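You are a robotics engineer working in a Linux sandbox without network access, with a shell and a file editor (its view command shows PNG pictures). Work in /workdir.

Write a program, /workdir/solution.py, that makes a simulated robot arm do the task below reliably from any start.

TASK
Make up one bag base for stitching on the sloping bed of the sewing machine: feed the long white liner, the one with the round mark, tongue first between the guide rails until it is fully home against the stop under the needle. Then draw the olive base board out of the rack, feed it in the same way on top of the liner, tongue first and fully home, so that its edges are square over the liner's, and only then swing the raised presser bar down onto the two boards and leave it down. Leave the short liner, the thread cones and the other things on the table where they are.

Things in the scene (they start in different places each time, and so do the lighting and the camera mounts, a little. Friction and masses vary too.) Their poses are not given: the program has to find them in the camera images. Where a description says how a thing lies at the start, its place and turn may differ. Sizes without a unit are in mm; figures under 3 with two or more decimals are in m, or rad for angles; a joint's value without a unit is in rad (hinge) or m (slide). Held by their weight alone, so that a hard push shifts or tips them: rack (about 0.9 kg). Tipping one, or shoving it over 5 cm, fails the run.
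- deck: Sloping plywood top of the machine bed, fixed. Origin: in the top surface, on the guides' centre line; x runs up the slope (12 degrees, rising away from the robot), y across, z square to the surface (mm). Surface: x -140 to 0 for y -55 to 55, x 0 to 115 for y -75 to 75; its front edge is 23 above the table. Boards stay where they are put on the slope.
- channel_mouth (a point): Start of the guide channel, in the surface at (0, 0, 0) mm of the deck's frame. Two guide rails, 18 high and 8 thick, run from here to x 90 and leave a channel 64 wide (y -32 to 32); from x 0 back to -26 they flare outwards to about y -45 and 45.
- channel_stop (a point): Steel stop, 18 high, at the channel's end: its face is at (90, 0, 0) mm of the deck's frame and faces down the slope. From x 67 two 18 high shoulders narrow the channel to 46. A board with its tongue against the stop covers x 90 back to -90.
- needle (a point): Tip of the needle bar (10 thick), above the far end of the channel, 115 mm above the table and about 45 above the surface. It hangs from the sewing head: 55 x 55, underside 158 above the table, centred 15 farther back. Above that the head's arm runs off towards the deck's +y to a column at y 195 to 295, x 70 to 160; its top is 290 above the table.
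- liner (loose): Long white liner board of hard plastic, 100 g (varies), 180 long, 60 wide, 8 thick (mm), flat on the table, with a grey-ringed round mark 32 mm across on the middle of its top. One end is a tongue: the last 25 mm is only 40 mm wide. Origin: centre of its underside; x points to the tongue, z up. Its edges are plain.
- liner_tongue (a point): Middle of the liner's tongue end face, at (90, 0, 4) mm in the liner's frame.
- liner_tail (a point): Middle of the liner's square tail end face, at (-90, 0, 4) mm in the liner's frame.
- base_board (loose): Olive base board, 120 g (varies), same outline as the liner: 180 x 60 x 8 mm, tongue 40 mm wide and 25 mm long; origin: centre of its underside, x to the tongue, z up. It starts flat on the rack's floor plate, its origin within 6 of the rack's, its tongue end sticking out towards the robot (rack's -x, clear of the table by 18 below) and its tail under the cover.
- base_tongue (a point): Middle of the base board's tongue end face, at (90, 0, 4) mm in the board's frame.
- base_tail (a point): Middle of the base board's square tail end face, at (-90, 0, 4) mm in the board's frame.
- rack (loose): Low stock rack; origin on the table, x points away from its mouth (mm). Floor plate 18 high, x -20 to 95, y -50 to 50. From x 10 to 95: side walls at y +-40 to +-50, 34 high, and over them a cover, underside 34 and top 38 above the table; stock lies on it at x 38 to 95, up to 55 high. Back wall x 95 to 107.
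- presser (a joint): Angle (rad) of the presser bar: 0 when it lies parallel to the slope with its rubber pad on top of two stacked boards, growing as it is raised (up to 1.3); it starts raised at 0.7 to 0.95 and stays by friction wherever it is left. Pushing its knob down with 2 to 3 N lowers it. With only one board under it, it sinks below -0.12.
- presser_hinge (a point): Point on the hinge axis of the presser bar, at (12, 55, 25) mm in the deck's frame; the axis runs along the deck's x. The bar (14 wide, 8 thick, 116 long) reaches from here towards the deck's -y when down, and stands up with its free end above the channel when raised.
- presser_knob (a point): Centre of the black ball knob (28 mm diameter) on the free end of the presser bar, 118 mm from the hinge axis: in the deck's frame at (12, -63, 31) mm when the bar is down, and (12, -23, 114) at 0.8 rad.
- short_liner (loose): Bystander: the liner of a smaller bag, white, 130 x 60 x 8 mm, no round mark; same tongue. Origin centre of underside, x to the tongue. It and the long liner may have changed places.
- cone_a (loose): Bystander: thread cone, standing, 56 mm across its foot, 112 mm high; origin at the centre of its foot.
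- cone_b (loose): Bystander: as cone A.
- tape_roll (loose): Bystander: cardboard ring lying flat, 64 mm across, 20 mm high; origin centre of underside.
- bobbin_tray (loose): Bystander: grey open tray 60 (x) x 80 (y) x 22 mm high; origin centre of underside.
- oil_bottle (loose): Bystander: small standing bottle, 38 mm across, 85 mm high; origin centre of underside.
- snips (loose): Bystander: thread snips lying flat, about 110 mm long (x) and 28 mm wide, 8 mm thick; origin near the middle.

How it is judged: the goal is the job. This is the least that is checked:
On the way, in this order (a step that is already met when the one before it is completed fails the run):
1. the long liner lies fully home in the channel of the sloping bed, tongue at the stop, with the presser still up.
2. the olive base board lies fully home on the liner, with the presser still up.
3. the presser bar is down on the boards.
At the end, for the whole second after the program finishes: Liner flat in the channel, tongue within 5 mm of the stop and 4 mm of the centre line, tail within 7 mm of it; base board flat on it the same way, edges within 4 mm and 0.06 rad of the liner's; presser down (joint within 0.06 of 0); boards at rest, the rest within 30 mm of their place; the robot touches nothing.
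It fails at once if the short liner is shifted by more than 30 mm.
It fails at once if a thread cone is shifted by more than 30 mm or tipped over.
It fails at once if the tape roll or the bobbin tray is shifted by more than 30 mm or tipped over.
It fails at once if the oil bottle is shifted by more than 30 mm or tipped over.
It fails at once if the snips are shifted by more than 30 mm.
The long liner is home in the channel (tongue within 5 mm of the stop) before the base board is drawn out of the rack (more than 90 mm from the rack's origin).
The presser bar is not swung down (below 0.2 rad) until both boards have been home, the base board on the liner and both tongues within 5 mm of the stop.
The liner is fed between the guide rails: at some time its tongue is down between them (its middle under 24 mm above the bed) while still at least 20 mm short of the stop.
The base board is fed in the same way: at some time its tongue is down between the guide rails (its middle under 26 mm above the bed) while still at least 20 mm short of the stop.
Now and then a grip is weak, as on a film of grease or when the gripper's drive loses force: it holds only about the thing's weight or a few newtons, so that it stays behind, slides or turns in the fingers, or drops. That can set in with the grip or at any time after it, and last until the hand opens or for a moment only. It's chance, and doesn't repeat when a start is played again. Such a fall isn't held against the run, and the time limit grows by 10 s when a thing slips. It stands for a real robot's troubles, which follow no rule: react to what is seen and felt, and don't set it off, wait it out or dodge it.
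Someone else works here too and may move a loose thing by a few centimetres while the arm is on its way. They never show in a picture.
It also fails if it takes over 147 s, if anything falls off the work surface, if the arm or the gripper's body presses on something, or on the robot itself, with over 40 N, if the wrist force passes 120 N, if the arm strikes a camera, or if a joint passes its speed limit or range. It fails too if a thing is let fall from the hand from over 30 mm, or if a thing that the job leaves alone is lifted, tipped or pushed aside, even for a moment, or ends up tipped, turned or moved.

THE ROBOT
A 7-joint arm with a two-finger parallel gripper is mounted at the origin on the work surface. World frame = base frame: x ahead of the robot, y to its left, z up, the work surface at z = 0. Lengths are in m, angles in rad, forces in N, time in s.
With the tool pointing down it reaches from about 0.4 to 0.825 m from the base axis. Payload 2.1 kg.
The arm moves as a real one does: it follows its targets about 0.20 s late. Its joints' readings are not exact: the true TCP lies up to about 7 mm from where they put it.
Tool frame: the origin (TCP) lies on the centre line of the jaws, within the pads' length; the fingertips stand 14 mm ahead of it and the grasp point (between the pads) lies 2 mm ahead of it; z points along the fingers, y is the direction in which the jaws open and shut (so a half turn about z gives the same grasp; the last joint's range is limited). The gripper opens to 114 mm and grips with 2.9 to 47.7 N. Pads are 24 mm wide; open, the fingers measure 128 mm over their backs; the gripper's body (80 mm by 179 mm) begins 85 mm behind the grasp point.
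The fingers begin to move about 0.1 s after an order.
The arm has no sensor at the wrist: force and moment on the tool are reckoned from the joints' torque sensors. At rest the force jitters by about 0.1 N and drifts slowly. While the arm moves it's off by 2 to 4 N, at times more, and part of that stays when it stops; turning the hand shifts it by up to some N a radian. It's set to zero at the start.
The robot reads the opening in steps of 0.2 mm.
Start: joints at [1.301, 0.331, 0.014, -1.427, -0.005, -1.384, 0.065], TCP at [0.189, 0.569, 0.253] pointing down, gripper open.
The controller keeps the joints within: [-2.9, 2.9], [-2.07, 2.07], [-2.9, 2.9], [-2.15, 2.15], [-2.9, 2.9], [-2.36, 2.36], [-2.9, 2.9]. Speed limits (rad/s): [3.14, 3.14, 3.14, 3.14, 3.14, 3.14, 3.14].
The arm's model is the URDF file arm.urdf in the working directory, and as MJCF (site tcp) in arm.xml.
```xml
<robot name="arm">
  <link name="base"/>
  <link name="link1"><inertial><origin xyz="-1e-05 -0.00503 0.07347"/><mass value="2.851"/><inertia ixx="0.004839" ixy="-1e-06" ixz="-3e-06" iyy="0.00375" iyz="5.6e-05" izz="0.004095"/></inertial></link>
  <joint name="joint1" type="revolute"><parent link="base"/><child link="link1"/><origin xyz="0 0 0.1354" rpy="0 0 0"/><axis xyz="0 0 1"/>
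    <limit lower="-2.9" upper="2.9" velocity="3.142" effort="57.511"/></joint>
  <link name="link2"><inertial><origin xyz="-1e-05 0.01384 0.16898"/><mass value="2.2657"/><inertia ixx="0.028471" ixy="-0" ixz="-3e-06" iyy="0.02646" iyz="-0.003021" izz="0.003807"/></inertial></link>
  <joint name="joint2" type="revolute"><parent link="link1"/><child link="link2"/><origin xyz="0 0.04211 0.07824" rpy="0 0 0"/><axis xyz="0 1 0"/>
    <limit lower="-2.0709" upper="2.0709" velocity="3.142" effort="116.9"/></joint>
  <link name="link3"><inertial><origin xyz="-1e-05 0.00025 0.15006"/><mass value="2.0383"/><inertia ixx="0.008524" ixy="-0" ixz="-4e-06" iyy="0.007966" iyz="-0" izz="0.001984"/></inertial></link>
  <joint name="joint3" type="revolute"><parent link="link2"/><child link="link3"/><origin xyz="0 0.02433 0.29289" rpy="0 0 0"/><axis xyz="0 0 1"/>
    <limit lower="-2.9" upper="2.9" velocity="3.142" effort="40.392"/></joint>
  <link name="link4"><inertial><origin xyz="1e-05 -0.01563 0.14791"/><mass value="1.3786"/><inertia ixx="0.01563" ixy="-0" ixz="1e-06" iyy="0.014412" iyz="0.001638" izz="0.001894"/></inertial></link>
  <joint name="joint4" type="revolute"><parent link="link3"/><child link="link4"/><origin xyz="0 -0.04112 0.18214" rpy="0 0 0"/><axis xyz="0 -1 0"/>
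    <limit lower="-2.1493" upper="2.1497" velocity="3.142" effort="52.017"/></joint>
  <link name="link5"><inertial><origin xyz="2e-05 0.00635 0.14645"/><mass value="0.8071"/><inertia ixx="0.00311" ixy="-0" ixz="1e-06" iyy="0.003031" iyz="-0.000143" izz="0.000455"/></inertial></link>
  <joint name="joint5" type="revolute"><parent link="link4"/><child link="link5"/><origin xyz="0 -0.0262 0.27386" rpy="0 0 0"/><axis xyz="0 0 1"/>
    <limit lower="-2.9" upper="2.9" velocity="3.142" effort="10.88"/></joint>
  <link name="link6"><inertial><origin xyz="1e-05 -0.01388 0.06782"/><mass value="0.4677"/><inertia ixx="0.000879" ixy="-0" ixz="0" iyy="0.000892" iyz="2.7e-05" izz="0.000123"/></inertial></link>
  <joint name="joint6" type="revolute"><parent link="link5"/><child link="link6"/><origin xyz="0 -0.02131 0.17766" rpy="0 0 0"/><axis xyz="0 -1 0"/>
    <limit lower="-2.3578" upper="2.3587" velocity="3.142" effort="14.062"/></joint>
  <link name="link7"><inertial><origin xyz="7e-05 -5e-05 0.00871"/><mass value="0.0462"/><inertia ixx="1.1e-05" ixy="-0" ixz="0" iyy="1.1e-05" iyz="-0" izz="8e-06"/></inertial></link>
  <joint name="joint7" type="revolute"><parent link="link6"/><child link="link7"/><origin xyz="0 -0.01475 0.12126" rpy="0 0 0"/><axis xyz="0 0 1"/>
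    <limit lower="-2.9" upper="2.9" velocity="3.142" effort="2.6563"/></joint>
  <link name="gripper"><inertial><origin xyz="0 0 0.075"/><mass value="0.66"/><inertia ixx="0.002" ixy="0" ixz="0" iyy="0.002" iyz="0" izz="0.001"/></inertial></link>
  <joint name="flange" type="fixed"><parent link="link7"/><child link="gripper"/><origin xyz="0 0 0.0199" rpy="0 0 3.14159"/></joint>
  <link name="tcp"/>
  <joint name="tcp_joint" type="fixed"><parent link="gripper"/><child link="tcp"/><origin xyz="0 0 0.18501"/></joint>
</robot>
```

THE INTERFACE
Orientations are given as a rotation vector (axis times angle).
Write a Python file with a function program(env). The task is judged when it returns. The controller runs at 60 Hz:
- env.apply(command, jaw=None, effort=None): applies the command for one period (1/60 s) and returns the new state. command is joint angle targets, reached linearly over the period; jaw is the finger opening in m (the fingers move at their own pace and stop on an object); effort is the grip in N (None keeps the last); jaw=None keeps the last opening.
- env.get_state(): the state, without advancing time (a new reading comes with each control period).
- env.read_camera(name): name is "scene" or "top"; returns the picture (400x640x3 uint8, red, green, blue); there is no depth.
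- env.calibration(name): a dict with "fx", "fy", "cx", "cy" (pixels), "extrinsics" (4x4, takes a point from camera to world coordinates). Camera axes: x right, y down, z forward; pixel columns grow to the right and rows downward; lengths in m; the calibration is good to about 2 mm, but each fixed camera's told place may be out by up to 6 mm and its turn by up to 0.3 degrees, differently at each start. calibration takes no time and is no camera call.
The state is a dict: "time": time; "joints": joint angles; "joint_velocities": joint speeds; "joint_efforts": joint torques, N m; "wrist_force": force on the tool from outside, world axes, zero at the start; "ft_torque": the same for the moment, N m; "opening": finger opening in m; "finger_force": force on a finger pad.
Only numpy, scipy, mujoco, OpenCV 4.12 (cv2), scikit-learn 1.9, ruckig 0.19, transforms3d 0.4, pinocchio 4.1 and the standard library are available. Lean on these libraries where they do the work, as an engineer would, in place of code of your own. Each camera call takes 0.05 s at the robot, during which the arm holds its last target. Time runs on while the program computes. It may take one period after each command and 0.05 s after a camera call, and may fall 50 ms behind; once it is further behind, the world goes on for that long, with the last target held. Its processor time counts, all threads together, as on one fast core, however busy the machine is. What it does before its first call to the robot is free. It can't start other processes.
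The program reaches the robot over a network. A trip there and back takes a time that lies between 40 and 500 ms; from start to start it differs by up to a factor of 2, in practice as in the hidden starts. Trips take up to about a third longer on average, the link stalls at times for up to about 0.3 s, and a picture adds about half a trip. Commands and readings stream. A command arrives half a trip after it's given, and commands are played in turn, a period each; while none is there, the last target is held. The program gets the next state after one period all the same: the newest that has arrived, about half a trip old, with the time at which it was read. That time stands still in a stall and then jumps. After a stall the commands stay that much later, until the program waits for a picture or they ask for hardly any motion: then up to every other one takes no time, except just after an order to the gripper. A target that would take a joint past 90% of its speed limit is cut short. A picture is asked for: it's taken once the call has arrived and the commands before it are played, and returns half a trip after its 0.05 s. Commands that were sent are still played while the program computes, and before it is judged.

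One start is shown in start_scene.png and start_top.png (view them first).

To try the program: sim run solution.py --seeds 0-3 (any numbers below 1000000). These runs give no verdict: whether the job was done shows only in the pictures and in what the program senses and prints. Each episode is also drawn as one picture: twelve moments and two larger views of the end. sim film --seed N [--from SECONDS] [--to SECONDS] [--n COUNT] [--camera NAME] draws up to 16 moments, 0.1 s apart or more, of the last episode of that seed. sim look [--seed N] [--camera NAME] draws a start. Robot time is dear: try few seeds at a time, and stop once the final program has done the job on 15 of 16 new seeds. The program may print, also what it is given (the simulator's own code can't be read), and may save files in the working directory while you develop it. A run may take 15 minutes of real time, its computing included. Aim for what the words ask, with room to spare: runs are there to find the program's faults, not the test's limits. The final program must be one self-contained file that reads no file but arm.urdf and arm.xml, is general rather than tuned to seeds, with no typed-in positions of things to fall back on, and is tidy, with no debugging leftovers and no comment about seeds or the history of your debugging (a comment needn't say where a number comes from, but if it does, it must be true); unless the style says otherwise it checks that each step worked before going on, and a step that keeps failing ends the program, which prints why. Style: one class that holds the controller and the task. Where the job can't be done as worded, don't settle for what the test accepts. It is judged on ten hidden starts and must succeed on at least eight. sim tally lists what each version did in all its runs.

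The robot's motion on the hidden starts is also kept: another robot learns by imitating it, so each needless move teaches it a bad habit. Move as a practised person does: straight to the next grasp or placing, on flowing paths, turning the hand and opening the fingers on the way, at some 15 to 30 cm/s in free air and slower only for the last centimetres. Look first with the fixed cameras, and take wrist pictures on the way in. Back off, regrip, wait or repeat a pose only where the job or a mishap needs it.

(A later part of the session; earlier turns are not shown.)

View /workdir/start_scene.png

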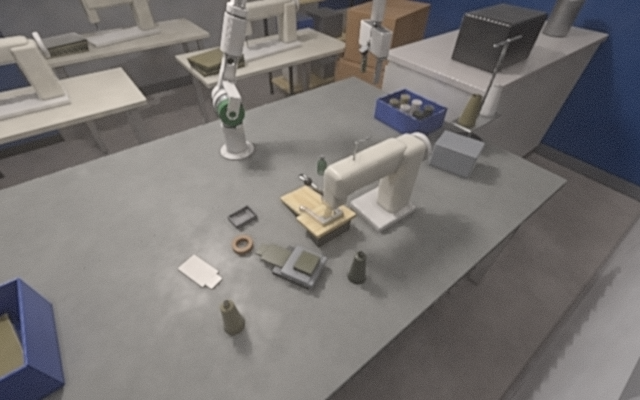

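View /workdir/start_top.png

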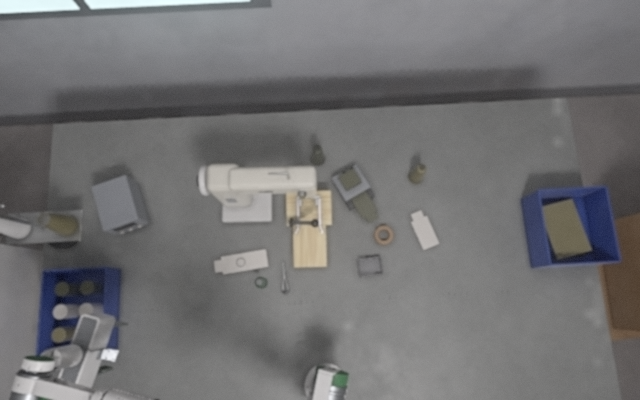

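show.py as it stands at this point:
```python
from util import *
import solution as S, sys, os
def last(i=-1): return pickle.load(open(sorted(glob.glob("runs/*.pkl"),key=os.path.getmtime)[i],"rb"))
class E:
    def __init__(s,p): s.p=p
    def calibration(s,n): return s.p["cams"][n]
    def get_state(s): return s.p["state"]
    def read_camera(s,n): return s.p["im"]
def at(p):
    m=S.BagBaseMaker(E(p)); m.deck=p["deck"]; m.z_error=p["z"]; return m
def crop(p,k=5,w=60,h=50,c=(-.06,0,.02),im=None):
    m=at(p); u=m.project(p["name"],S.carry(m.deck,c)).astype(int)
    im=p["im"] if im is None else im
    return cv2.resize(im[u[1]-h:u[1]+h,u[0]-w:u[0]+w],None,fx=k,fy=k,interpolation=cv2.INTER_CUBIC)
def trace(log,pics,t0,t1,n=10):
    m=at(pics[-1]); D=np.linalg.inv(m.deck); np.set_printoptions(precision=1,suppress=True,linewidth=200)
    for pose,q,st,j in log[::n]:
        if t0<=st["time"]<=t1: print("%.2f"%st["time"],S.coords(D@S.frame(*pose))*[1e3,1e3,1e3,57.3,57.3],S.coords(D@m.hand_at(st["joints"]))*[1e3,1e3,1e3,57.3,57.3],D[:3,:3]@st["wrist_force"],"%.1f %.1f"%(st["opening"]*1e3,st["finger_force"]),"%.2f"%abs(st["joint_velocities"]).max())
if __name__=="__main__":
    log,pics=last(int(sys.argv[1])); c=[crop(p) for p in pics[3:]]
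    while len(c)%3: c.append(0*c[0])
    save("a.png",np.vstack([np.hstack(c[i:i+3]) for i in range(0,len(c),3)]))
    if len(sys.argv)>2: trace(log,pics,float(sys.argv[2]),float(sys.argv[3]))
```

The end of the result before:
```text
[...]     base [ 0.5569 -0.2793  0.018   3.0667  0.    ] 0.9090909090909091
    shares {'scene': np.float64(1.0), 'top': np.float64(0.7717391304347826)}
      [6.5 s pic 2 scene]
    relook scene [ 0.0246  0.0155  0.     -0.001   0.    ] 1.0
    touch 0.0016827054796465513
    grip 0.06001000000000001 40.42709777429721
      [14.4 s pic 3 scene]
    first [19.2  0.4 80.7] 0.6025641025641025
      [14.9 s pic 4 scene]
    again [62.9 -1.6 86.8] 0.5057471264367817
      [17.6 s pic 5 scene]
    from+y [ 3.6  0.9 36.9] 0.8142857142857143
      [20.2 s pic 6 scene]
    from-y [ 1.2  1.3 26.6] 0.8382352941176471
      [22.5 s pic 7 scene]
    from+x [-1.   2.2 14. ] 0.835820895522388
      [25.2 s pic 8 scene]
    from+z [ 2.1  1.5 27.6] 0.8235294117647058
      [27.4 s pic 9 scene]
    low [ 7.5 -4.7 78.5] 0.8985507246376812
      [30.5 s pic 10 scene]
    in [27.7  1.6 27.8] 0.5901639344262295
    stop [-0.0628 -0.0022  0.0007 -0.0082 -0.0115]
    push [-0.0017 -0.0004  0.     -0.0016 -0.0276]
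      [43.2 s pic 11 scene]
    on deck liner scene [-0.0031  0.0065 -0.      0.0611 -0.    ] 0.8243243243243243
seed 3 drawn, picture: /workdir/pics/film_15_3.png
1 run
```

```bash
cd /workdir; python3 - <<'E'
from show import *
log,pics=last()
ims=[]
for i in (3,4,5,9,10,11):
    p=pics[i]; m=at(p); hand=m.hand_at(p["state"]["joints"]); g=-.064
    o=cv2.resize(p["im"],None,fx=7,fy=7,interpolation=cv2.INTER_CUBIC)
    def dr(P,c):
        for u in m.project("scene",P): cv2.circle(o,tuple((u*7+3).astype(int)),1,c,-1)
    sh=m.liner.shape[0][::2]+[0,0,.008]
    dr(S.carry(hand@S.frame(-g,0,-.001) if i<11 else m.deck,sh),(0,0,255))
    dr(S.carry(m.deck,S.outline(S.DECK)[0][::2]),(0,160,0))
    dr(S.carry(hand,[[x,y*p["state"]["opening"]/2,z] for x in(-.012,.012) for y in(-1,1) for z in np.arange(0,.09,.01)]),(255,255,0))
    u=(m.project("scene",S.carry(m.deck,[-.05,0,.03]))*7).astype(int); ims.append(o[u[1]-270:u[1]+230,u[0]-320:u[0]+320])
save("a.png",np.vstack([np.hstack(ims[:3]),np.hstack(ims[3:])]))
trace(log,pics,25,38,15)
E
```

View /workdir/pics/a.png

```text
25.21 [-170.     1.5   50.9   -0.    -8.9] [-169.9    1.5   50.9    0.    -8.9] [-0.4 -1.  -1.4] 59.8 39.6 0.00
25.45 [-167.4    1.    46.6   -0.    -8.7] [-169.9    1.5   50.9    0.    -8.9] [-0.4 -0.9 -1.4] 59.8 39.6 0.00
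25.70 [-160.9    0.    36.     0.    -8.1] [-170.     1.5   50.9    0.    -8.9] [-0.4 -1.  -1.4] 59.8 39.6 0.00
25.99 [-154.4   -0.    25.8   -0.    -7.3] [-168.7    1.4   49.1   -0.    -8.8] [-0.9 -1.  -2.2] 59.8 39.6 0.06
26.20 [-152.7    0.    23.    -0.    -7.1] [-164.9    0.5   42.3   -0.    -8.5] [-1.  -0.8 -1.8] 59.8 39.6 0.12
26.47 [-152.7    0.    23.    -0.    -7.1] [-157.9    0.1   31.3    0.    -7.7] [-0.9 -0.7 -1. ] 59.8 39.6 0.14
26.74 [-152.7    0.    23.    -0.    -7.1] [-153.3   -0.1   23.9    0.    -7.2] [-1.1 -1.7 -1.8] 59.8 39.6 0.03
27.63 [-151.8    0.    22.3   -0.    -7. ] [-152.7    0.    23.     0.    -7.1] [-0.9 -2.1 -1.7] 59.8 39.6 0.00
27.89 [-142.     0.    17.8   -0.    -5.5] [-152.7    0.1   23.     0.    -7.1] [-0.9 -2.1 -1.6] 59.8 39.6 0.00
28.07 [-130.5    0.    12.9   -0.    -3.7] [-152.6    0.1   22.9    0.    -7.1] [-1.2 -2.2 -1.6] 59.8 39.6 0.02
28.38 [-119.     0.     8.1   -0.    -1.9] [-145.3    0.1   19.1    0.    -6. ] [-0.9 -1.5 -2.4] 59.8 39.6 0.13
28.64 [-107.     0.     4.6   -0.    -0.6] [-133.8    0.    14.3    0.    -4.2] [-0.7 -0.9 -2.1] 59.8 39.6 0.15
28.88 [-94.7   0.    3.   -0.   -0. ] [-122.3   -2.3    9.5   -0.4   -2.5] [-1.4 -2.3 -2.7] 59.8 39.5 0.11
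29.12 [-84.6   0.    3.   -0.    0. ] [-113.9   -2.7    5.4   -0.2   -1.3] [-2.2 -1.9 -1. ] 59.8 39.5 0.10
29.34 [-84.   0.   3.  -0.   0.] [-103.5   -2.8    3.1   -0.2   -0.4] [-2.5 -2.8 -2.1] 59.8 39.5 0.09
29.62 [-84.   0.   3.  -0.   0.] [-89.6  -2.5   2.6  -0.3  -0.1] [-1.3 -3.7 -1.9] 59.8 39.3 0.09
30.48 [-84.   0.   3.  -0.   0.] [-84.8  -2.3   2.6  -0.3  -0.1] [-2.  -6.2 -1.2] 59.8 39.2 0.00
30.74 [-83.2   0.    3.   -0.    0. ] [-84.8  -2.2   2.6  -0.3  -0.1] [-2.1 -6.2 -1.2] 59.8 39.2 0.00
30.91 [-81.2   0.    2.9  -0.    0. ] [-84.8  -2.3   2.6  -0.3  -0.1] [-2.1 -6.2 -1.2] 59.8 39.2 0.00
31.25 [-79.2   0.    2.9  -0.    0. ] [-84.5  -2.3   2.6  -0.4  -0.1] [-2.1 -6.4 -1.3] 59.8 39.2 0.01
31.45 [-77.2   0.    2.8  -0.    0. ] [-84.1  -2.4   2.4  -0.3  -0.2] [-3.  -6.2 -1.1] 59.8 39.2 0.01
31.74 [-75.2   0.    2.8  -0.    0. ] [-81.   -2.1   2.5  -0.5  -0.1] [-2.3 -6.5 -1.5] 59.8 39.1 0.02
32.00 [-73.2   0.    2.7  -0.    0. ] [-78.9  -2.1   2.5  -0.5  -0.1] [-2.1 -6.3 -2. ] 59.8 39.1 0.02
32.25 [-71.2   0.    2.7  -0.    0. ] [-76.9  -2.1   2.4  -0.5  -0.1] [-2.7 -6.3 -2.4] 59.8 39.1 0.02
32.43 [-69.2   0.    2.6  -0.    0. ] [-75.5  -2.1   2.4  -0.5  -0.1] [-3.3 -6.6 -2.3] 59.8 39.1 0.02
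32.74 [-67.2   0.    2.6  -0.    0. ] [-73.   -2.1   2.3  -0.5  -0.1] [-3.5 -6.8 -1.6] 59.8 39.1 0.02
33.00 [-65.2   0.    2.5  -0.    0. ] [-70.9  -2.2   2.3  -0.5  -0.1] [-2.8 -6.5 -1.6] 59.8 39.1 0.02
33.25 [-63.2   0.    2.5  -0.   -0. ] [-68.9  -2.2   2.2  -0.5  -0.1] [-2.6 -5.9 -1.7] 59.8 39.1 0.02
33.47 [-61.2   0.    2.4  -0.   -0. ] [-67.2  -2.2   2.2  -0.5  -0.1] [-2.9 -6.7 -2. ] 59.8 39.1 0.02
33.73 [-59.2   0.    2.4  -0.    0. ] [-65.1  -2.2   2.1  -0.5  -0.1] [-3.2 -6.1 -2.6] 59.8 39.1 0.02
33.96 [-57.2   0.    2.3  -0.    0. ] [-63.2  -2.2   2.1  -0.5  -0.1] [-2.9 -6.2 -2.5] 59.8 39.1 0.02
34.24 [-55.2   0.    2.3  -0.    0. ] [-62.8  -2.2   1.6  -0.5  -0.3] [-4.6 -5.6 -2. ] 59.8 39.1 0.02
34.47 [-53.2   0.    2.2  -0.   -0. ] [-62.8  -2.2   1.1  -0.5  -0.5] [-6.  -5.1 -1.6] 59.8 39.1 0.02
34.75 [-51.7   0.    2.2  -0.   -0. ] [-62.7  -2.2   0.4  -0.5  -0.8] [-7.5 -5.2 -1.3] 59.8 39.1 0.02
34.97 [-51.7   0.    2.2  -0.   -0. ] [-62.7  -2.2  -0.1  -0.5  -1. ] [-9.  -5.4 -0.8] 59.8 39.1 0.02
35.24 [-51.9   0.    2.2   0.   -0. ] [-59.2  -1.4  -0.2   1.5  -0.6] [-3.6 -4.3 -4.2] 60.9 0.2 0.57
35.48 [-66.7   0.    2.5  -0.   -0.8] [-50.8   6.5   3.    0.8   0.2] [-0.4 -1.2 -0.1] 71.9 0.0 0.04
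35.72 [-91.7   0.    3.   -0.   -2. ] [-50.1   2.6   3.1   0.2   0.2] [ 0.6 -1.1 -0.2] 72.1 0.0 0.02
35.98 [-116.7    0.     3.6   -0.    -3.3] [-55.6  -0.6   1.3  -0.2  -0.3] [ 0.9 -1.3 -1.2] 72.1 0.0 0.13
36.22 [-132.1    0.     3.9   -0.    -4.1] [-76.4  -0.5   2.   -0.1  -1.3] [-0.  -1.4 -1.1] 72.1 0.0 0.16
36.48 [-132.3    0.     3.9   -0.    -4.1] [-102.1   -0.     3.2   -0.    -2.6] [ 0.7 -1.  -1.1] 72.1 0.0 0.16
36.75 [-132.3    0.     3.9   -0.    -4.1] [-126.5    0.6    3.8    0.1   -3.8] [ 0.9 -2.3 -1.4] 72.1 0.0 0.08
36.96 [-130.7    0.     3.8   -0.    -4. ] [-131.7    0.6    4.     0.1   -4.1] [ 0.7 -1.8 -1. ] 60.5 0.0 0.01
37.24 [-128.7    0.     3.8   -0.    -3.8] [-132.4    0.4    3.9    0.1   -4.1] [ 1.2 -1.2 -0.8] 38.3 0.0 0.00
37.49 [-126.7    0.     3.8    0.    -3.6] [-132.4    0.3    3.9    0.    -4.1] [ 1.4 -1.2 -0.8] 38.1 0.0 0.00
37.74 [-124.7    0.     3.7   -0.    -3.4] [-131.2   -0.3    3.8    0.    -4. ] [ 0.2 -1.6 -1.2] 38.1 0.0 0.01
38.00 [-122.7    0.     3.7    0.    -3.3] [-128.2   -0.2    4.3    0.    -3.7] [-1.7 -1.  -1.2] 38.1 0.0 0.02
```

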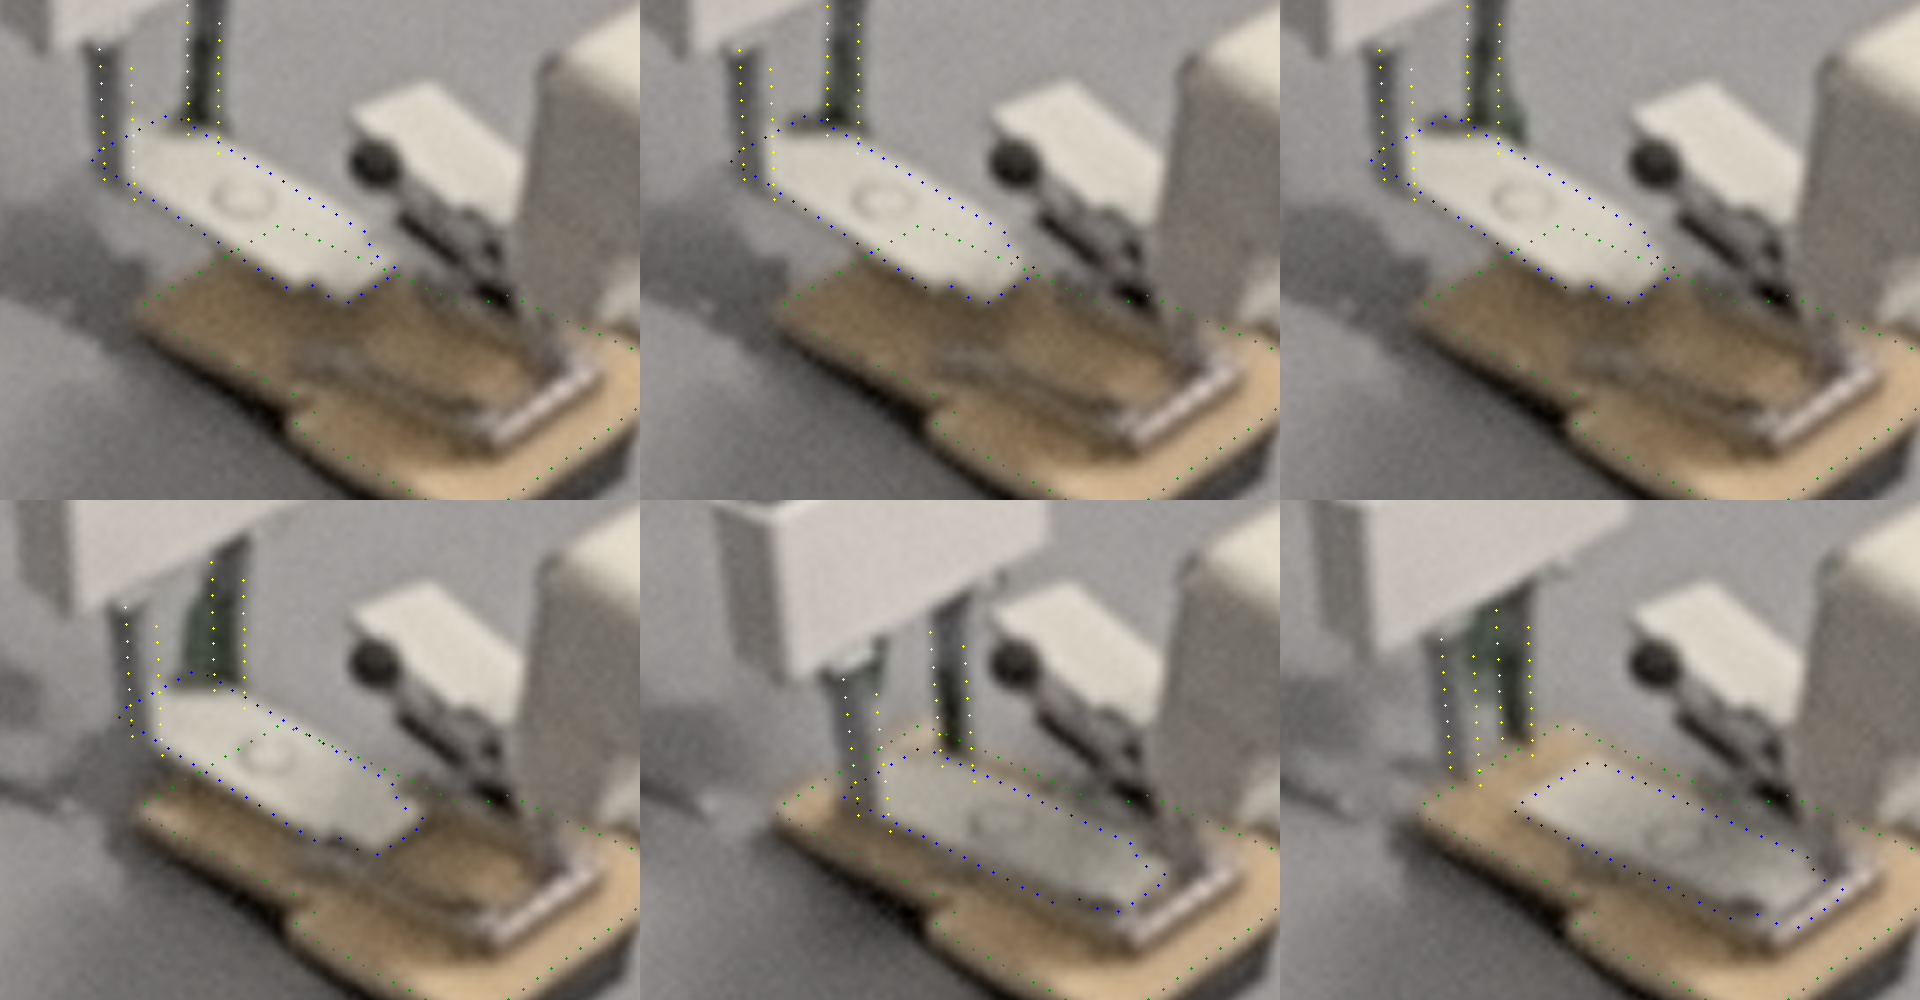

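View /workdir/pics/part_0_0.png

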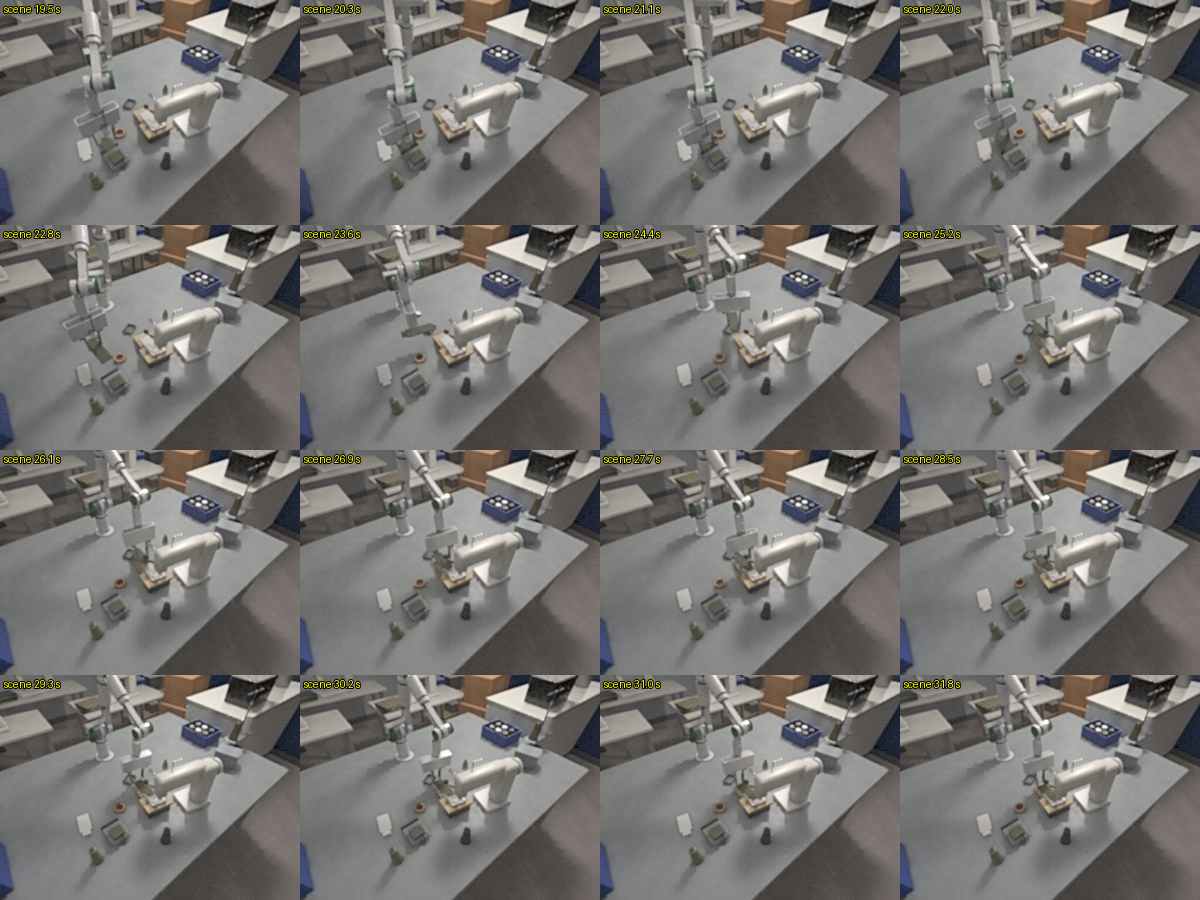

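```bash
cd /workdir; python3 - <<'E'
from show import *
log,pics=last(0)
ims=[]
for i in (0,1,4):
    p=dict(pics[i]); p["cams"]=pics[4]["cams"]; m=at(p); n=p["name"]; v=m.look(n)
    b,q=m.find(v,m.base,S.frame(.574,-.27,.018,3.1),(.03,.03),[-.1,0,.1],0); print(S.coords(b),q)
    for ch in (p["im"],np.repeat(np.clip(v.olive*6+80,0,255)[...,None],3,2).astype(np.uint8)):
        o=cv2.resize(ch,None,fx=7,fy=7,interpolation=cv2.INTER_CUBIC)
        for u in m.project(n,S.carry(b,m.liner.shape[0]+[0,0,.008])): cv2.circle(o,tuple((u*7+3).astype(int)),1,(255,0,0),-1)
        hand=m.hand_at(p["state"]["joints"])
        for u in m.project(n,S.carry(hand,[[x,y*p["state"]["opening"]/2,z] for x in(-.012,.012) for y in(-1,1) for z in np.arange(0,.09,.01)])): cv2.circle(o,tuple((u*7+3).astype(int)),1,(255,255,0),-1)
        u=(m.project(n,b[:3,3])*7).astype(int); ims.append(o[u[1]-400:u[1]+230,u[0]-300:u[0]+300])
save("a.png",np.vstack([np.hstack(ims[0::2]),np.hstack(ims[1::2])]))
E
```

View /workdir/pics/a.png

```text
[ 0.5716153  -0.27506347  0.018       3.08045255  0.        ] 0.7045454545454546
[ 0.57118554 -0.2791845   0.018       3.02198072  0.        ] 0.75
[ 0.56923613 -0.27579999  0.018       3.11795779  0.        ] 0.7
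```

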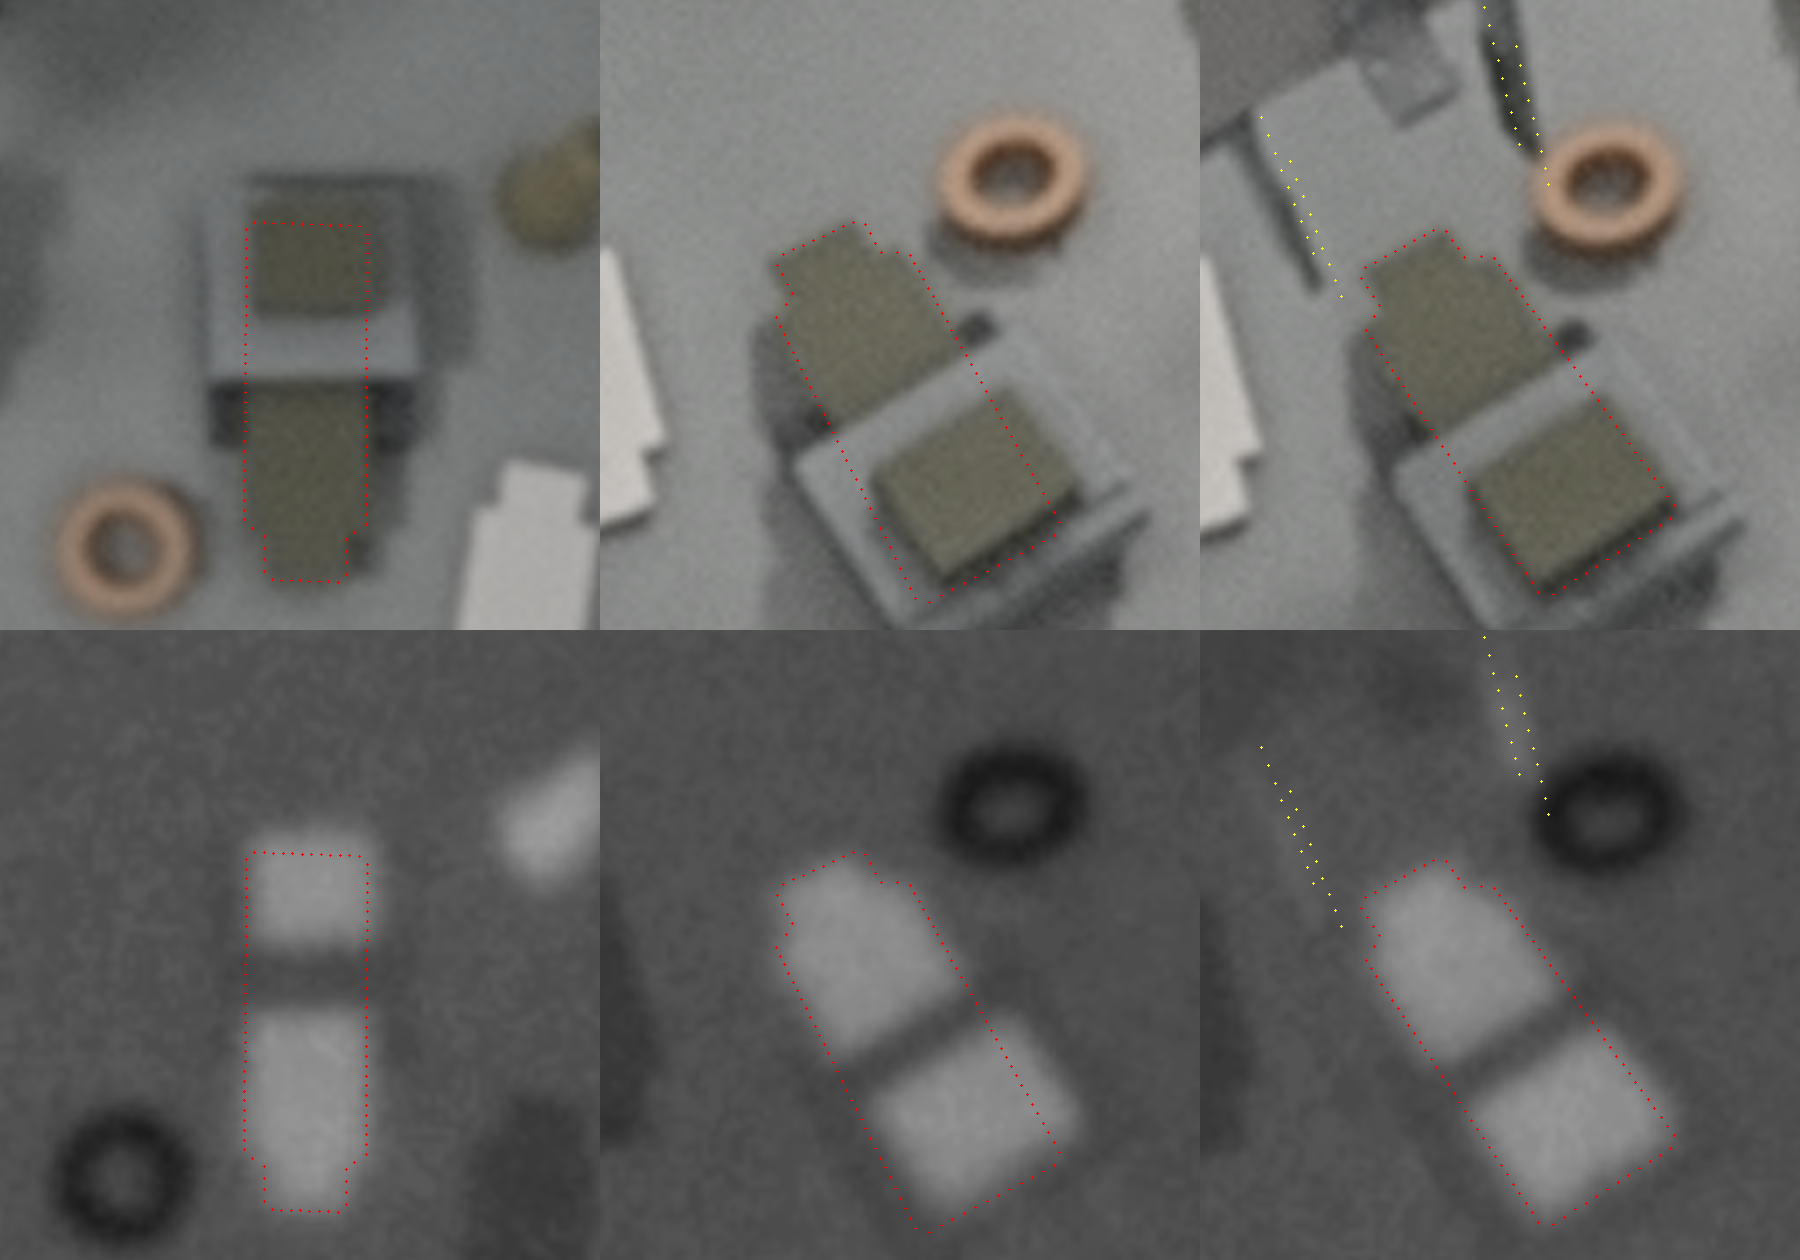

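```bash
cd /workdir; python3 - <<'E'
from show import *
import mujoco
np.set_printoptions(precision=3,suppress=True,linewidth=200)
log,pics=last(0); m=at(pics[-1])
for pose,q,st,j in log[60:1400:14]:
    H=m.hand_at(st["joints"]); R=H[:3,:3]; F=R.T@st["wrist_force"]; M=R.T@st["ft_torque"]
    mujoco.mj_forward(m.model,m.data); res=st["joint_efforts"]-m.data.qfrc_bias
    print("%.2f z%.3f"%(st["time"],H[2,3]),"%.0f"%st["finger_force"],F.round(1),(M-np.cross([0,0,-.185],F)),res,st["joint_velocities"][4:].round(2))
E
```

```text
2.61 z0.233 0 [ 0.3  1.2 -0.2] [-0.085  0.013 -0.008] [-2.966 -4.549 -2.152 -2.498 -0.051  0.072  0.076] [-0.    0.12  0.84]
2.79 z0.222 0 [0.4 0.5 0.2] [-0.008  0.018 -0.007] [-1.772 -4.006 -1.216 -2.583 -0.125  0.11   0.067] [-0.    0.16  1.15]
3.07 z0.205 0 [ 2.  -2.1 -0.7] [-0.03   0.039 -0.114] [ 0.519  2.438  0.783 -1.895  0.666  0.217 -0.089] [0.   0.15 1.21]
3.25 z0.194 0 [ 1.7 -2.5  0.4] [ 0.052  0.018 -0.121] [ 0.382  4.862  0.863 -1.952  0.578  0.515 -0.06 ] [-0.    0.13  1.21]
3.49 z0.177 0 [ 1.5 -2.5 -0.2] [-0.01   0.016 -0.092] [ 0.156  4.626  0.705  2.011  0.483  0.859 -0.051] [-0.    0.11  1.23]
4.73 z0.124 0 [ 7.4 -1.8  0.3] [ 0.03   0.076 -0.371] [ 2.781  4.672  4.734  4.601  1.156  1.683 -0.319] [-0.    0.    0.01]
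4.99 z0.124 0 [ 7.2 -2.  -0.5] [-0.019  0.099 -0.354] [ 2.571  4.196  4.56   4.935  1.012  1.452 -0.287] [-0.  0.  0.]
5.15 z0.123 0 [ 7.2 -2.  -0.4] [ 0.003  0.081 -0.36 ] [ 2.99   4.305  4.736  4.904  1.058  1.468 -0.337] [ 0. -0. -0.]
5.39 z0.123 0 [ 7.2 -1.9 -0.2] [ 0.012  0.092 -0.353] [ 3.746  4.417  4.77   4.758  1.053  1.432 -0.356] [ 0. -0. -0.]
5.66 z0.114 0 [ 8.3 -0.9  1.4] [ 0.026  0.08  -0.39 ] [ 5.319  7.32   5.858 -0.875  1.548  1.855 -0.47 ] [ 0.    0.36 -0.  ]
5.90 z0.064 0 [ 8.9 -1.2  0.8] [ 0.046  0.115 -0.428] [ 5.285  4.65   6.148  0.577  1.498  1.97  -0.476] [-0.    0.35 -0.  ]
6.05 z0.037 0 [ 7.2 -1.3  0.2] [ 0.03   0.085 -0.352] [ 4.324  3.711  5.183  0.627  1.094  1.744 -0.409] [ 0.    0.29 -0.  ]
6.37 z0.009 0 [ 7.4 -0.   0.5] [ 0.044  0.083 -0.351] [ 4.93   4.41   5.666 -0.031  1.314  1.428 -0.381] [-0.    0.07 -0.  ]
6.60 z0.004 0 [ 7.7 -0.7  1.1] [ 0.06   0.078 -0.362] [ 5.089  4.932  5.754  0.119  1.329  1.673 -0.411] [0.   0.02 0.  ]
6.74 z0.002 0 [ 7.  -0.9  0.9] [ 0.038  0.063 -0.342] [ 4.712  4.857  5.299  0.086  1.23   1.585 -0.373] [-0.    0.02 -0.  ]
7.09 z-0.000 2 [ 6.9 -2.2  4.8] [ 0.248  0.082 -0.341] [ 4.535  6.811  5.05  -0.289  1.2    1.779 -0.38 ] [0.   0.01 0.03]
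7.25 z-0.000 4 [ 7.8 -3.3  8.7] [ 0.358  0.083 -0.366] [ 4.566  9.321  5.104 -1.204  1.344  2.092 -0.396] [-0.  0.  0.]
7.55 z-0.000 8 [ 9.  -5.5 15.9] [ 0.353  0.042 -0.444] [ 4.677 12.963  5.206 -2.349  1.373  2.973 -0.384] [-0.01  0.    0.  ]
7.74 z-0.000 9 [ 9.5 -6.3 19.1] [ 0.233  0.037 -0.474] [ 4.648 13.563  5.173 -2.747  1.356  3.315 -0.432] [-0. -0.  0.]
8.01 z-0.000 5 [ 7.1 -1.1 10.8] [ 0.064  0.122 -0.351] [ 4.751  2.093  5.283  0.027  1.4    1.122 -0.398] [ 0.02 -0.01  0.  ]
8.27 z-0.000 41 [ 6.8 -1.  10. ] [ 0.062  0.088 -0.352] [ 4.801  1.432  5.315  0.222  1.424  1.086 -0.399] [-0.  0. -0.]
8.45 z-0.000 41 [ 6.9 -0.9 10.2] [ 0.05   0.082 -0.346] [ 4.809  1.471  5.317  0.233  1.406  1.096 -0.403] [ 0. -0.  0.]
8.69 z-0.000 41 [ 6.9 -1.  10.1] [ 0.071  0.089 -0.356] [ 4.834  1.472  5.341  0.238  1.435  1.088 -0.403] [ 0. -0. -0.]
8.95 z-0.000 40 [ 7.1 -0.9  7.5] [ 0.028  0.076 -0.362] [ 4.841 -0.56   5.376  0.968  1.427  1.133 -0.4  ] [ 0.01  0.   -0.01]
9.11 z0.003 40 [ 7.8 -0.6 -3.8] [-0.072  0.209 -0.447] [  5.63  -11.172   5.274   7.07    1.33    1.163  -0.394] [ 0.02 -0.26 -0.  ]
9.43 z0.062 40 [ 8.3 -2.  -3.2] [-0.093  0.186 -0.412] [ 5.838 -8.589  5.046  6.702  1.177  1.715 -0.445] [-0.   -0.44  0.03]
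9.67 z0.114 40 [ 8.1 -0.1 -0.6] [-0.094  0.135 -0.413] [ 3.75  -5.589  5.577 -0.759  1.841  1.071 -0.46 ] [ 0.   -0.07 -0.47]
9.89 z0.126 40 [ 7.6 -1.3 -0.5] [ 0.063  0.15  -0.373] [ 2.996 -5.102  4.812 -0.062  1.793  1.542 -0.421] [ 0.01  0.19 -0.56]
10.11 z0.127 40 [ 5.8 -0.9 -0.2] [ 0.051  0.114 -0.29 ] [ 1.7   -4.538  3.761 -0.977  1.53   0.958 -0.342] [ 0.01  0.15 -0.89]
10.35 z0.127 40 [ 6.5 -2.1 -1.3] [ 0.018  0.163 -0.331] [ 2.05  -4.223  3.926 -0.503  1.704  0.897 -0.383] [ 0.01  0.06 -1.38]
10.53 z0.127 40 [ 6.  -2.6 -1.6] [ 0.003  0.166 -0.295] [ 1.963 -4.649  3.506 -0.77   1.711  0.741 -0.342] [ 0.    0.04 -1.32]
10.82 z0.127 40 [ 4.7 -2.6 -0.8] [ 0.079  0.126 -0.247] [ 0.95  -3.192  2.438 -2.219  1.219 -0.086 -0.319] [ 0.01  0.   -1.66]
11.04 z0.125 40 [ 4.4 -4.2 -0.6] [ 0.161  0.137 -0.226] [ 1.223 -1.358  1.919 -2.573  1.168 -0.153 -0.29 ] [ 0.01  0.09 -1.1 ]
12.18 z0.079 40 [ 4.5 -2.5 -1.8] [-0.029  0.119 -0.232] [ 1.079  2.967  0.631 -3.199  0.83  -0.711 -0.22 ] [-0.  0.  0.]
12.40 z0.079 40 [ 4.1 -2.3 -1.5] [ 0.001  0.103 -0.217] [ 1.581  3.056  0.531 -3.131  0.663 -0.688 -0.173] [-0. -0.  0.]
12.61 z0.079 40 [ 4.3 -2.2 -1.5] [ 0.011  0.12  -0.228] [ 2.204  3.078  0.462 -3.261  0.571 -0.795 -0.179] [0. 0. 0.]
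12.80 z0.079 40 [ 4.5 -1.9 -1.5] [ 0.     0.116 -0.24 ] [ 0.115  3.389  0.369 -3.437  0.537 -0.772 -0.289] [-0.  0. -0.]
13.12 z0.070 40 [ 2.9 -2.6 -0.4] [ 0.064  0.089 -0.16 ] [ 0.237  3.532  0.584 -2.968  0.54  -0.304 -0.223] [-0.02  0.14 -0.08]
13.33 z0.062 40 [ 1.3 -4.  -0.7] [ 0.057  0.08  -0.11 ] [ 0.622  2.982  1.826 -1.663  0.668  0.341 -0.166] [-0.02  0.13 -0.08]
13.58 z0.054 40 [ 2.7 -3.8 -1.1] [ 0.026  0.104 -0.174] [ 0.72   3.201  1.897 -2.387  0.688 -0.131 -0.104] [-0.08  0.23  0.05]
13.80 z0.050 40 [ 2.6 -0.3 -0.6] [0.151 0.187 0.194] [-1.221  3.541  1.    -2.345  0.077 -0.473  0.252] [-0.11  0.3   0.06]
14.05 z0.047 40 [ 0.8  2.7 -1.2] [0.155 0.189 0.415] [-3.134  3.384 -0.465 -2.093 -0.534 -0.27   0.513] [-0.1   0.23  0.07]
14.28 z0.044 40 [ 0.5  1.9 -0.9] [0.221 0.213 0.346] [-2.88   3.583 -0.19  -2.413 -0.416 -0.118  0.431] [-0.12  0.25  0.09]
14.49 z0.040 40 [ 1.   2.7 -0.5] [0.25  0.22  0.325] [-3.205  3.847 -0.486  1.13  -0.493 -0.42   0.394] [-0.07  0.13  0.04]
14.74 z0.039 40 [ 0.6  3.2 -1.8] [0.198 0.407 0.283] [-3.48   3.18  -0.746  1.644 -0.649 -0.223  0.287] [ 0.02 -0.03 -0.01]
14.99 z0.037 40 [-5.8  4.   2.2] [0.166 0.087 0.231] [-4.676  3.732 -1.356  4.531 -0.627  0.649  0.17 ] [ 0.01 -0.02 -0.01]
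15.18 z0.037 42 [-7.9  3.9  6. ] [0.087 0.065 0.222] [-4.862  4.952 -1.302  4.8   -0.662  1.176  0.12 ] [ 0.   -0.01 -0.  ]
15.45 z0.041 0 [ 2.4 -3.1 -1.1] [-0.047  0.164 -0.148] [ 0.323  3.533  0.84   1.195  0.817 -0.029 -0.2  ] [0.   0.01 0.  ]
15.65 z0.042 0 [ 3.1 -3.5 -1.5] [-0.025  0.182 -0.164] [ 1.717 -4.416  1.386  1.074  0.957 -0.694 -0.225] [ 0.01 -0.05 -0.02]
15.91 z0.059 0 [ 2.5 -2.7 -1.8] [-0.042  0.123 -0.163] [ 0.487 -4.068  1.274  1.937  0.868 -0.675 -0.23 ] [ 0.19 -0.61 -0.19]
16.14 z0.095 0 [ 3.7 -3.5 -1.5] [-0.06   0.133 -0.204] [ 0.975 -3.983  1.764  0.859  1.311 -0.941 -0.257] [ 0.21 -0.9  -0.04]
16.39 z0.120 0 [ 4.5 -2.5 -1.3] [-0.051  0.067 -0.24 ] [ 0.521 -4.169  1.578  0.21   1.29  -1.155 -0.19 ] [ 0.05 -0.19  1.05]
16.57 z0.126 0 [ 5.4 -2.2 -0.6] [-0.004  0.065 -0.277] [ 1.213 -3.406  1.906 -3.484  1.534 -1.132 -0.234] [ 0.01 -0.01  1.29]
16.83 z0.126 0 [ 5.5 -1.2  0.2] [-0.005  0.045 -0.284] [ 1.26  -0.367  2.195 -2.013  1.667 -0.889 -0.21 ] [0.   0.03 1.29]
17.08 z0.126 0 [ 6.1 -1.7  0.9] [ 0.05   0.07  -0.299] [ 1.839  4.574  2.837  1.982  1.852 -0.187 -0.261] [-0.   -0.02  1.36]
17.32 z0.126 0 [ 7.7  0.  -0.7] [-0.002  0.097 -0.343] [ 2.757  3.86   3.717  2.851  2.173  0.024 -0.313] [ 0.   -0.04  1.4 ]
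18.32 z0.126 0 [ 6.2  5.  -0.9] [-0.106  0.076 -0.236] [ 5.968  3.492  3.535  4.538  2.041  0.921 -0.162] [ 0.03 -0.03  0.05]
18.58 z0.125 0 [5.7 5.5 0.1] [-0.072  0.055 -0.179] [ 5.992  4.433  3.659  3.826  2.232  0.702 -0.147] [ 0.   -0.01 -0.  ]
18.88 z0.125 0 [ 5.9  5.5 -0.3] [-0.079  0.081 -0.202] [ 6.055  4.219  3.714  4.061  2.236  0.742 -0.221] [ 0. -0. -0.]
19.12 z0.125 0 [ 5.6  5.6 -0.2] [-0.083  0.066 -0.185] [ 5.81   4.396  3.673  3.631  2.24   0.79  -0.24 ] [ 0. -0. -0.]
19.36 z0.112 0 [ 6.6  5.8 -0. ] [-0.106  0.091 -0.23 ] [ 3.744  5.677  4.486 -0.451  2.337  1.39  -0.273] [ 0.03  0.38 -0.02]
19.62 z0.066 0 [4.7 3.7 1.5] [ 0.048  0.036 -0.159] [ 2.148  5.558  3.468 -1.043  1.651  1.11  -0.214] [ 0.03  0.26 -0.02]
19.86 z0.038 0 [5.5 4.3 0.2] [-0.03   0.062 -0.202] [ 2.696  3.841  4.281  0.109  1.693  1.256 -0.222] [ 0.02  0.16 -0.01]
20.04 z0.026 0 [5.4 3.2 1.3] [ 0.016  0.05  -0.204] [ 2.085  4.663  4.191 -0.143  1.481  1.363 -0.25 ] [ 0.01  0.09 -0.01]
20.32 z0.020 0 [5.1 4.  0.8] [-0.025  0.043 -0.194] [ 2.417  4.57   4.935 -0.273  1.597  1.176 -0.247] [ 0.    0.01 -0.  ]
20.54 z0.020 40 [4.3 4.6 0.8] [-0.099  0.044 -0.126] [ 2.32   4.896  5.009 -0.788  1.6    0.906 -0.074] [ 0.  0. -0.]
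20.72 z0.020 40 [4.3 4.3 1.1] [-0.083  0.043 -0.123] [ 2.329  5.274  4.803 -0.932  1.564  0.973 -0.078] [0.   0.   0.01]
21.02 z0.020 40 [4.8 4.1 2.7] [-0.078  0.023 -0.133] [ 2.377  5.759  4.96  -1.089  1.582  1.139 -0.084] [-0. -0.  0.]
21.18 z0.020 40 [5.  4.2 3.3] [-0.083  0.032 -0.123] [ 2.403  6.058  4.998 -0.999  1.572  1.087 -0.095] [-0. -0.  0.]
21.48 z0.021 40 [ 4.2  3.5 -1.2] [-0.124  0.181 -0.159] [ 2.671  2.981  4.086  4.025  0.736  0.432 -0.101] [-0.1  -0.21  0.13]
21.65 z0.024 40 [ 3.2  3.8 -1.5] [-0.125  0.153 -0.131] [ 1.573 -6.312  3.836 -0.856  0.819  0.156 -0.064] [-0.09 -0.07  0.01]
21.93 z0.027 40 [ 3.8  4.1 -0.1] [-0.006  0.092 -0.127] [ 1.963 -5.177  4.398 -0.912  1.102  0.809 -0.176] [-0.08  0.03 -0.01]
22.15 z0.030 40 [ 3.6  4.1 -1.7] [-0.067  0.087 -0.113] [ 1.785 -5.945  4.102 -0.51   0.992  0.784 -0.166] [-0.08  0.03 -0.01]
22.37 z0.039 40 [ 4.2  3.  -2.7] [-0.047  0.067 -0.167] [ 1.491 -8.67   3.612  0.768  0.712  0.59  -0.206] [-0.02 -0.08 -0.06]
22.65 z0.093 40 [ 5.   4.9 -2.2] [-0.176  0.132 -0.157] [ 2.601 -1.48   5.19  -0.451  1.75   0.516 -0.204] [ 0.03 -0.17 -0.14]
22.89 z0.119 40 [ 4.9  4.8 -1.5] [-0.109  0.031 -0.192] [ 2.829 -4.379  4.96  -0.968  1.448  0.285 -0.233] [-0.03 -0.03 -0.94]
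23.05 z0.124 40 [ 7.3  5.5 -1.1] [-0.095  0.095 -0.26 ] [ 6.179 -4.358  5.767 -0.877  2.032  0.759 -0.323] [-0.   -0.01 -1.29]
23.34 z0.125 40 [ 8.   3.  -1.7] [-0.065  0.064 -0.33 ] [ 5.549 -4.374  5.185 -1.09   1.901  0.467 -0.387] [-0.    0.03 -1.37]
23.57 z0.125 40 [10.2  1.9 -2.1] [-0.078  0.099 -0.46 ] [ 6.302 -4.334  5.859 -1.6    2.361  0.075 -0.504] [-0.    0.01 -1.34]
23.77 z0.125 40 [ 9.2 -1.  -1.5] [ 0.014  0.056 -0.434] [ 5.757 -3.952  5.335 -1.693  2.096  0.124 -0.494] [-0.    0.01 -1.33]
24.02 z0.125 40 [ 8.  -1.6 -2.1] [-0.013  0.044 -0.399] [ 5.013 -2.315  4.431 -2.104  1.765 -0.499 -0.451] [ 0.    0.04 -1.33]
24.06 z0.125 40 [ 8.2 -3.4 -2.8] [-0.04   0.062 -0.432] [ 5.464 -0.573  4.959 -0.338  1.953 -0.122 -0.496] [-0.    0.05 -1.33]
24.49 z0.123 40 [ 3.1 -3.8 -0.9] [ 0.024  0.023 -0.186] [ 3.436  3.122  2.935  1.23   0.963 -0.108 -0.23 ] [-0.05  0.2  -1.01]
25.63 z0.070 40 [ 3.2 -3.8 -0.4] [ 0.081  0.107 -0.2  ] [ 3.574  3.945  1.664 -3.252  0.611 -0.257 -0.164] [-0.  0.  0.]
25.77 z0.070 40 [ 3.2 -3.8 -0.1] [ 0.082  0.11  -0.215] [ 3.543  4.105  1.436 -3.397  0.6   -0.256 -0.154] [-0.  0.  0.]
26.08 z0.070 40 [ 3.2 -3.6  0. ] [ 0.079  0.089 -0.213] [ 3.469  4.267  1.227 -3.526  0.586 -0.307 -0.168] [ 0.  0. -0.]
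26.35 z0.070 40 [ 3.2 -3.9 -0.3] [ 0.072  0.111 -0.201] [ 2.904  4.302  1.329 -2.532  0.595 -0.236 -0.151] [-0.01  0.01  0.  ]
26.58 z0.066 40 [ 1.7 -4.3 -1.2] [ 0.057  0.086 -0.15 ] [ 0.909  3.754  1.503  2.094  0.562  0.23  -0.21 ] [-0.04  0.11 -0.02]
26.77 z0.063 40 [ 3.1 -4.  -0.8] [ 0.049  0.126 -0.2  ] [ 1.185  3.867  1.513  0.829  0.596 -0.198 -0.252] [-0.02  0.1  -0.02]
26.92 z0.058 40 [ 2.3 -4.  -0.9] [ 0.065  0.117 -0.17 ] [ 1.112  3.674  1.528  1.491  0.527  0.028 -0.214] [-0.01  0.08 -0.02]
27.27 z0.052 40 [ 3.7 -2.5 -1.6] [ 0.001  0.129 -0.22 ] [ 3.15   3.708  0.972 -3.499  0.328 -0.54  -0.156] [0.   0.01 0.01]
27.45 z0.050 40 [ 4.7 -2.5 -0.9] [ 0.042  0.145 -0.249] [ 2.82   4.399  1.093 -0.788  0.638 -1.118 -0.309] [-0.    0.   -0.02]
27.73 z0.050 40 [ 2.4 -3.3 -1.6] [ 0.012  0.126 -0.189] [ 1.803  3.502  1.436  1.427  0.896 -0.61  -0.215] [ 0.   -0.01 -0.01]
27.98 z0.051 0 [ 1.8 -3.4 -0.2] [ 0.035  0.131 -0.121] [ 0.972  4.026  1.464  1.429  0.889 -0.429 -0.197] [ 0. -0. -0.]
28.22 z0.051 0 [ 2.6 -3.1 -0.1] [ 0.     0.211 -0.122] [ 3.393 -4.537  1.577 -3.464  0.701 -0.107 -0.08 ] [0.   0.04 0.03]
28.37 z0.048 0 [ 5.5 -3.2  0.5] [ 0.06   0.177 -0.29 ] [ 3.73  -2.546  1.827 -5.143  1.082 -1.521 -0.241] [ 0.07 -0.09 -0.  ]
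```

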